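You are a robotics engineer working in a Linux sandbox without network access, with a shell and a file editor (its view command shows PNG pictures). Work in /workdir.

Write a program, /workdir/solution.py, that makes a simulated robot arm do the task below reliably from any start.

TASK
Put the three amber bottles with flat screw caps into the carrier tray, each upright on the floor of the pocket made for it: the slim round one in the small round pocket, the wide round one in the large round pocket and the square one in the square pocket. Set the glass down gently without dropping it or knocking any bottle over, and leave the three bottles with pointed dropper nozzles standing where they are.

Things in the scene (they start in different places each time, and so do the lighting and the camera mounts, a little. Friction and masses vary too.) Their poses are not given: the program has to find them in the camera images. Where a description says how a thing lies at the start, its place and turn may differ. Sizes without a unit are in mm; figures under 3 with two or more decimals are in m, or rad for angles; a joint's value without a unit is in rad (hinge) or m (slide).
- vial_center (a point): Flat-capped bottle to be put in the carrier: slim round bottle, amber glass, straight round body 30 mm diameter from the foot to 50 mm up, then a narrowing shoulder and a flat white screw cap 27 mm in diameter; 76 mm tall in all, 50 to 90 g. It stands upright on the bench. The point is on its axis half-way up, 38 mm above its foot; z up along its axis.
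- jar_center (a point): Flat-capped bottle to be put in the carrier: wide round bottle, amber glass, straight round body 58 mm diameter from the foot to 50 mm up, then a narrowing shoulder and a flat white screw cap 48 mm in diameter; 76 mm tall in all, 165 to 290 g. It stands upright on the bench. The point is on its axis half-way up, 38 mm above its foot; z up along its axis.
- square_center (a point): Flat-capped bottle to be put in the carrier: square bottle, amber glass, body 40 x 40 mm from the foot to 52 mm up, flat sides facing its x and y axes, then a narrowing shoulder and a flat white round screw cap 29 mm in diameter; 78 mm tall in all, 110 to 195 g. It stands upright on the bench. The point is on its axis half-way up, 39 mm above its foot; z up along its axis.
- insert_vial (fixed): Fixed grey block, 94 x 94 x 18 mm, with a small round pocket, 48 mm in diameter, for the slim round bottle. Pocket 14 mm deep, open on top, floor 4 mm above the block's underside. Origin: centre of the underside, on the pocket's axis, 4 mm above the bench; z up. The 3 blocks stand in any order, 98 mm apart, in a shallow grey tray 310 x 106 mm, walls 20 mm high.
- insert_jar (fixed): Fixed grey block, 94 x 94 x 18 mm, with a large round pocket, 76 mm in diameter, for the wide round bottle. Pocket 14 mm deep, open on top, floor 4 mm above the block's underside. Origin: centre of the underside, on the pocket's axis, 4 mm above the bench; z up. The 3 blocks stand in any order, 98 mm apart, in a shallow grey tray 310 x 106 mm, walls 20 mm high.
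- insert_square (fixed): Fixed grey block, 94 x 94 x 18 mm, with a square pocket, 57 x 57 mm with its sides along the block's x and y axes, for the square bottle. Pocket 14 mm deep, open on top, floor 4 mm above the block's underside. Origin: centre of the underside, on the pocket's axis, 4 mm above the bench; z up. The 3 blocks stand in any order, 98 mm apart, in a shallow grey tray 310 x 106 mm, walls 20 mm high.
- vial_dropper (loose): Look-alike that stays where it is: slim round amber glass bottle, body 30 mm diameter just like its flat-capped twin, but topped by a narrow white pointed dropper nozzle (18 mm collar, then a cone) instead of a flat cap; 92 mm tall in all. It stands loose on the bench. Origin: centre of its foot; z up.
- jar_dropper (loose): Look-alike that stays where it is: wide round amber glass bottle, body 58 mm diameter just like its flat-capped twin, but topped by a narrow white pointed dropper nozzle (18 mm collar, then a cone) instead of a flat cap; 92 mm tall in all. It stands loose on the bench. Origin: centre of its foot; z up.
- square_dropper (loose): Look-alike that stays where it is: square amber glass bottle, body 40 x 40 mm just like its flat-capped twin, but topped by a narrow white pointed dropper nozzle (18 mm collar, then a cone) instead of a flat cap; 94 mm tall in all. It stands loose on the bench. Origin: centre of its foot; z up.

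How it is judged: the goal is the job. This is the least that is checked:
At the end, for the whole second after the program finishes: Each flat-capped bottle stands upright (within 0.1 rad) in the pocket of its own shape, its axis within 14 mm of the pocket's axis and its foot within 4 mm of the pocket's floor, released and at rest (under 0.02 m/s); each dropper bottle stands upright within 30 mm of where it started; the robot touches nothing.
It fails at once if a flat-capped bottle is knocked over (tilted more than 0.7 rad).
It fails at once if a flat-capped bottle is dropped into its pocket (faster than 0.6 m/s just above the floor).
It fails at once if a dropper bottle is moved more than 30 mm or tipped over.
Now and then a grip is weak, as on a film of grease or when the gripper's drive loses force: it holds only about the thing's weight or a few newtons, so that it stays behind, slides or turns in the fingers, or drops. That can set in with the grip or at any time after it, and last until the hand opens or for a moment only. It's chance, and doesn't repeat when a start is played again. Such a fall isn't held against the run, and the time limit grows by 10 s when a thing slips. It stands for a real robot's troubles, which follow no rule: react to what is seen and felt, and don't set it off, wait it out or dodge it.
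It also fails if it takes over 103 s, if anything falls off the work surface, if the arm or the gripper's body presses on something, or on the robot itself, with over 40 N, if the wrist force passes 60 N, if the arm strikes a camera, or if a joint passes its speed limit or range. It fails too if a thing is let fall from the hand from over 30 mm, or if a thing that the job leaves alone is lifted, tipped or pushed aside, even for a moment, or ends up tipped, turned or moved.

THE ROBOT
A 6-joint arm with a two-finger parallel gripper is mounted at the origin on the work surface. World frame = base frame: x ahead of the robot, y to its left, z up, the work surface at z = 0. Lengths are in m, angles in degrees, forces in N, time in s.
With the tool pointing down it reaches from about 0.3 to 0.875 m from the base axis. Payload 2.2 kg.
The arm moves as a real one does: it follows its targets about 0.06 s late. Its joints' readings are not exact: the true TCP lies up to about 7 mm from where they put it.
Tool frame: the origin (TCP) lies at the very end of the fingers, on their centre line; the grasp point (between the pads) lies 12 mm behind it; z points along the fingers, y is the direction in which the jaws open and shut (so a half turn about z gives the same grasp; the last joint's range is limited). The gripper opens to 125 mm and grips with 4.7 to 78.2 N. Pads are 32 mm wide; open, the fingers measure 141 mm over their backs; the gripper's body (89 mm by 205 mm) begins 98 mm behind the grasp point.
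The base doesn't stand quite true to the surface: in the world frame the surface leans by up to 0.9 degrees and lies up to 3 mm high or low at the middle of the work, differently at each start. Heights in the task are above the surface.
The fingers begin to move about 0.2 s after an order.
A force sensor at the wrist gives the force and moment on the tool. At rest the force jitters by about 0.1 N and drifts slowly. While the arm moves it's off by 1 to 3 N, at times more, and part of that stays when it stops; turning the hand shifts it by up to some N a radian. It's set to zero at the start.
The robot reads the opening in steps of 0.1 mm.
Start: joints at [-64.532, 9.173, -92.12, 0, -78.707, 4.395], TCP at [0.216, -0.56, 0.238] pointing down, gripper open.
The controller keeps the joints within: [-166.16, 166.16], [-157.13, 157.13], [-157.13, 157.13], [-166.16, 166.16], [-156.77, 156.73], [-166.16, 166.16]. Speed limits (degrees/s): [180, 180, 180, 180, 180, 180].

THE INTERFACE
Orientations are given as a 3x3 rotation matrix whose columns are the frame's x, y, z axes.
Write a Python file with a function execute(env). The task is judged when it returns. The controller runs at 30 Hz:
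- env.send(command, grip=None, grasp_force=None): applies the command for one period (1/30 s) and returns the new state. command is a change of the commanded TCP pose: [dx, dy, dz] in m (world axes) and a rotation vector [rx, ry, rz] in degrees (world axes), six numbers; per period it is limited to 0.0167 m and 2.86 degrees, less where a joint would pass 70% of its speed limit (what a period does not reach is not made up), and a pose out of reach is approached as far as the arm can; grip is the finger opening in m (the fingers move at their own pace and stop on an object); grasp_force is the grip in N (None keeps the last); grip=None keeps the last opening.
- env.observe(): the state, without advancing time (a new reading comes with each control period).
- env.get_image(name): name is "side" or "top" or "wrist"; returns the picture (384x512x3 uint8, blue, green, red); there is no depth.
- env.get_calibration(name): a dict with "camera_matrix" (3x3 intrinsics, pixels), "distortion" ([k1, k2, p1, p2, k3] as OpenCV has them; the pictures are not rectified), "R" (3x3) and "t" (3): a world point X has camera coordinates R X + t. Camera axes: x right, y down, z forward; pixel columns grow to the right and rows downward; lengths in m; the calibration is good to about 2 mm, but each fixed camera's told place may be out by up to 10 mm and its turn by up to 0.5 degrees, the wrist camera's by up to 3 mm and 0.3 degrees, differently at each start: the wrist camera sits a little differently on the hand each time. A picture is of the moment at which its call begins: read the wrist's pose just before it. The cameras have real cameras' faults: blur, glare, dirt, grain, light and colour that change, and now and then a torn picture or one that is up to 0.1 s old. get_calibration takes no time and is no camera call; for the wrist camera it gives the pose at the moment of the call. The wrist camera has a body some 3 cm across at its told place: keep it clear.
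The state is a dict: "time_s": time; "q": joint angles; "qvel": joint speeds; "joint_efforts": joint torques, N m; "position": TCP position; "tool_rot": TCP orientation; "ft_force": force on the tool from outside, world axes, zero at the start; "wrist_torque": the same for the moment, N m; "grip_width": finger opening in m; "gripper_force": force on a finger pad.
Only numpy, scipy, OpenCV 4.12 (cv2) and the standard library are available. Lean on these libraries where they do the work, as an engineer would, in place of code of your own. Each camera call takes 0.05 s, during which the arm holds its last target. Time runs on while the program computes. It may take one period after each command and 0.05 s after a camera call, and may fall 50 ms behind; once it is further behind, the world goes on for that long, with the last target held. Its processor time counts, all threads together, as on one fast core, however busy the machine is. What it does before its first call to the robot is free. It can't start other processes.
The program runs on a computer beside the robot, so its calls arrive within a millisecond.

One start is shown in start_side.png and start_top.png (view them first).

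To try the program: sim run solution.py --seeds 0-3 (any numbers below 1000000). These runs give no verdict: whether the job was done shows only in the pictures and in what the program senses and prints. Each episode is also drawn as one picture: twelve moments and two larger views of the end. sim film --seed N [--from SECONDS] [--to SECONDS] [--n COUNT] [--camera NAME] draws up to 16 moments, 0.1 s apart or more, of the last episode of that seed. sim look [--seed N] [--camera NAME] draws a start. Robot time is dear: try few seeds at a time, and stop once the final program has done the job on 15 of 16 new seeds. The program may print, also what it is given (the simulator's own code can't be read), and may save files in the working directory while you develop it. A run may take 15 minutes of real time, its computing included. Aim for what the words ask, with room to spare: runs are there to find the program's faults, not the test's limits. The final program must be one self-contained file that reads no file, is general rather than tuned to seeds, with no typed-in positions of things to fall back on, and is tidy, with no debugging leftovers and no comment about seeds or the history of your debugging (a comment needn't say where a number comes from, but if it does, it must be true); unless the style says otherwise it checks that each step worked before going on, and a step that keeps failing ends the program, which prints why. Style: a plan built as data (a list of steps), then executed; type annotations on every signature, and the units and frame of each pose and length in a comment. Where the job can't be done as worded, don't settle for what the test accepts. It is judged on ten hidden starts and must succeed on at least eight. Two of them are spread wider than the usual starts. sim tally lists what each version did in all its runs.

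```bash
cd /workdir; ls -la; sim --help; sim run --help; sim look --help; sim film --help; nproc
```

View /workdir/start_side.png

View /workdir/start_top.png

```text
total 520
drwxr-xr-x  3 agent agent   4096 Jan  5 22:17 .
drwxr-xr-x 23 root  root    4096 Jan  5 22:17 ..
drwxr-xr-x  2 agent agent   4096 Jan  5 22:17 pics
-rw-r--r--  1 agent agent 211513 Jan  1  1970 start_side.png
-rw-r--r--  1 agent agent 303467 Jan  1  1970 start_top.png
usage: sim [-h] {run,look,film,tally} ...

positional arguments:
  {run,look,film,tally}

options:
  -h, --help            show this help message and exit
usage: sim run [-h] [--seeds SEEDS] [--film] program

positional arguments:
  program

options:
  -h, --help     show this help message and exit
  --seeds SEEDS
  --film
usage: sim look [-h] [--seed SEED] [--camera CAMERA]

options:
  -h, --help       show this help message and exit
  --seed SEED
  --camera CAMERA
usage: sim film [-h] [--seed SEED] [--from START] [--to STOP] [--n N]
                [--camera CAMERA]

options:
  -h, --help       show this help message and exit
  --seed SEED
  --from START
  --to STOP
  --n N
  --camera CAMERA
4
```

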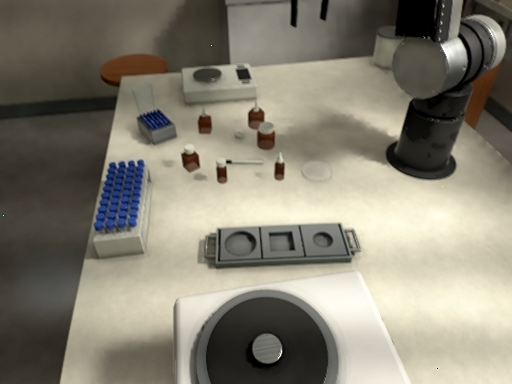

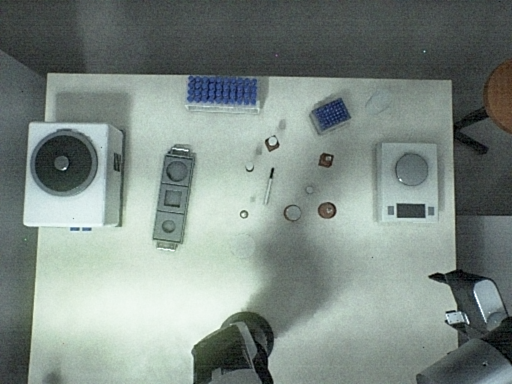

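```bash
cd /workdir; for s in 1 2 3 4 5 6; do sim look --seed $s; done; sim look --seed 1 --camera wrist; ls -la pics; python3 -c "import cv2,scipy,sys;print(cv2.__version__,scipy.__version__,sys.version)"; python3 -c "import matplotlib"; sim tally
```

```text
picture: /workdir/pics/look_1.png
picture: /workdir/pics/look_2.png
picture: /workdir/pics/look_3.png
picture: /workdir/pics/look_4.png
picture: /workdir/pics/look_5.png
picture: /workdir/pics/look_6.png
picture: /workdir/pics/look_7.png
total 1732
drwxr-xr-x 2 agent agent   4096 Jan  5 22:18 .
drwxr-xr-x 3 agent agent   4096 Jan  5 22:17 ..
-rw-r--r-- 1 agent agent 221172 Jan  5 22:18 look_1.png
-rw-r--r-- 1 agent agent 198961 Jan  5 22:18 look_2.png
-rw-r--r-- 1 agent agent 255039 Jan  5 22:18 look_3.png
-rw-r--r-- 1 agent agent 390637 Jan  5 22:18 look_4.png
-rw-r--r-- 1 agent agent 214454 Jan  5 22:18 look_5.png
-rw-r--r-- 1 agent agent 264359 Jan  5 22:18 look_6.png
-rw-r--r-- 1 agent agent 207607 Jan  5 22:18 look_7.png
4.12.0 1.16.1 3.13.15 (main, Aug  5 2026, 12:25:43) [GCC 15.3.0]
no runs yet
Traceback (most recent call last):
  File "<string>", line 1, in <module>
    import matplotlib
ModuleNotFoundError: No module named 'matplotlib'
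```

```bash
cd /workdir; for s in 1 2 3 4 5 6 7 8 9; do sim look --seed $s --camera top; done; cat > mont.py <<E
import sys,cv2,numpy as np
def mont(ims,c):
    h=max(i.shape[0] for i in ims);w=max(i.shape[1] for i in ims)
    r=-(-len(ims)//c);o=np.zeros((r*h,c*w,3),np.uint8)
    for k,i in enumerate(ims):o[k//c*h:k//c*h+i.shape[0],k%c*w:k%c*w+i.shape[1]]=i if i.ndim==3 else i[...,None]
    return o
if __name__=='__main__':cv2.imwrite(sys.argv[1],mont([cv2.imread(f) for f in sys.argv[3:]],int(sys.argv[2])))
E
python3 mont.py m1.png 3 pics/look_{1..7}.png; python3 mont.py m2.png 3 pics/look_{8..16}.png
```

View /workdir/m1.png

View /workdir/m2.png

```text
picture: /workdir/pics/look_8.png
picture: /workdir/pics/look_9.png
picture: /workdir/pics/look_10.png
picture: /workdir/pics/look_11.png
picture: /workdir/pics/look_12.png
picture: /workdir/pics/look_13.png
picture: /workdir/pics/look_14.png
picture: /workdir/pics/look_15.png
picture: /workdir/pics/look_16.png
```

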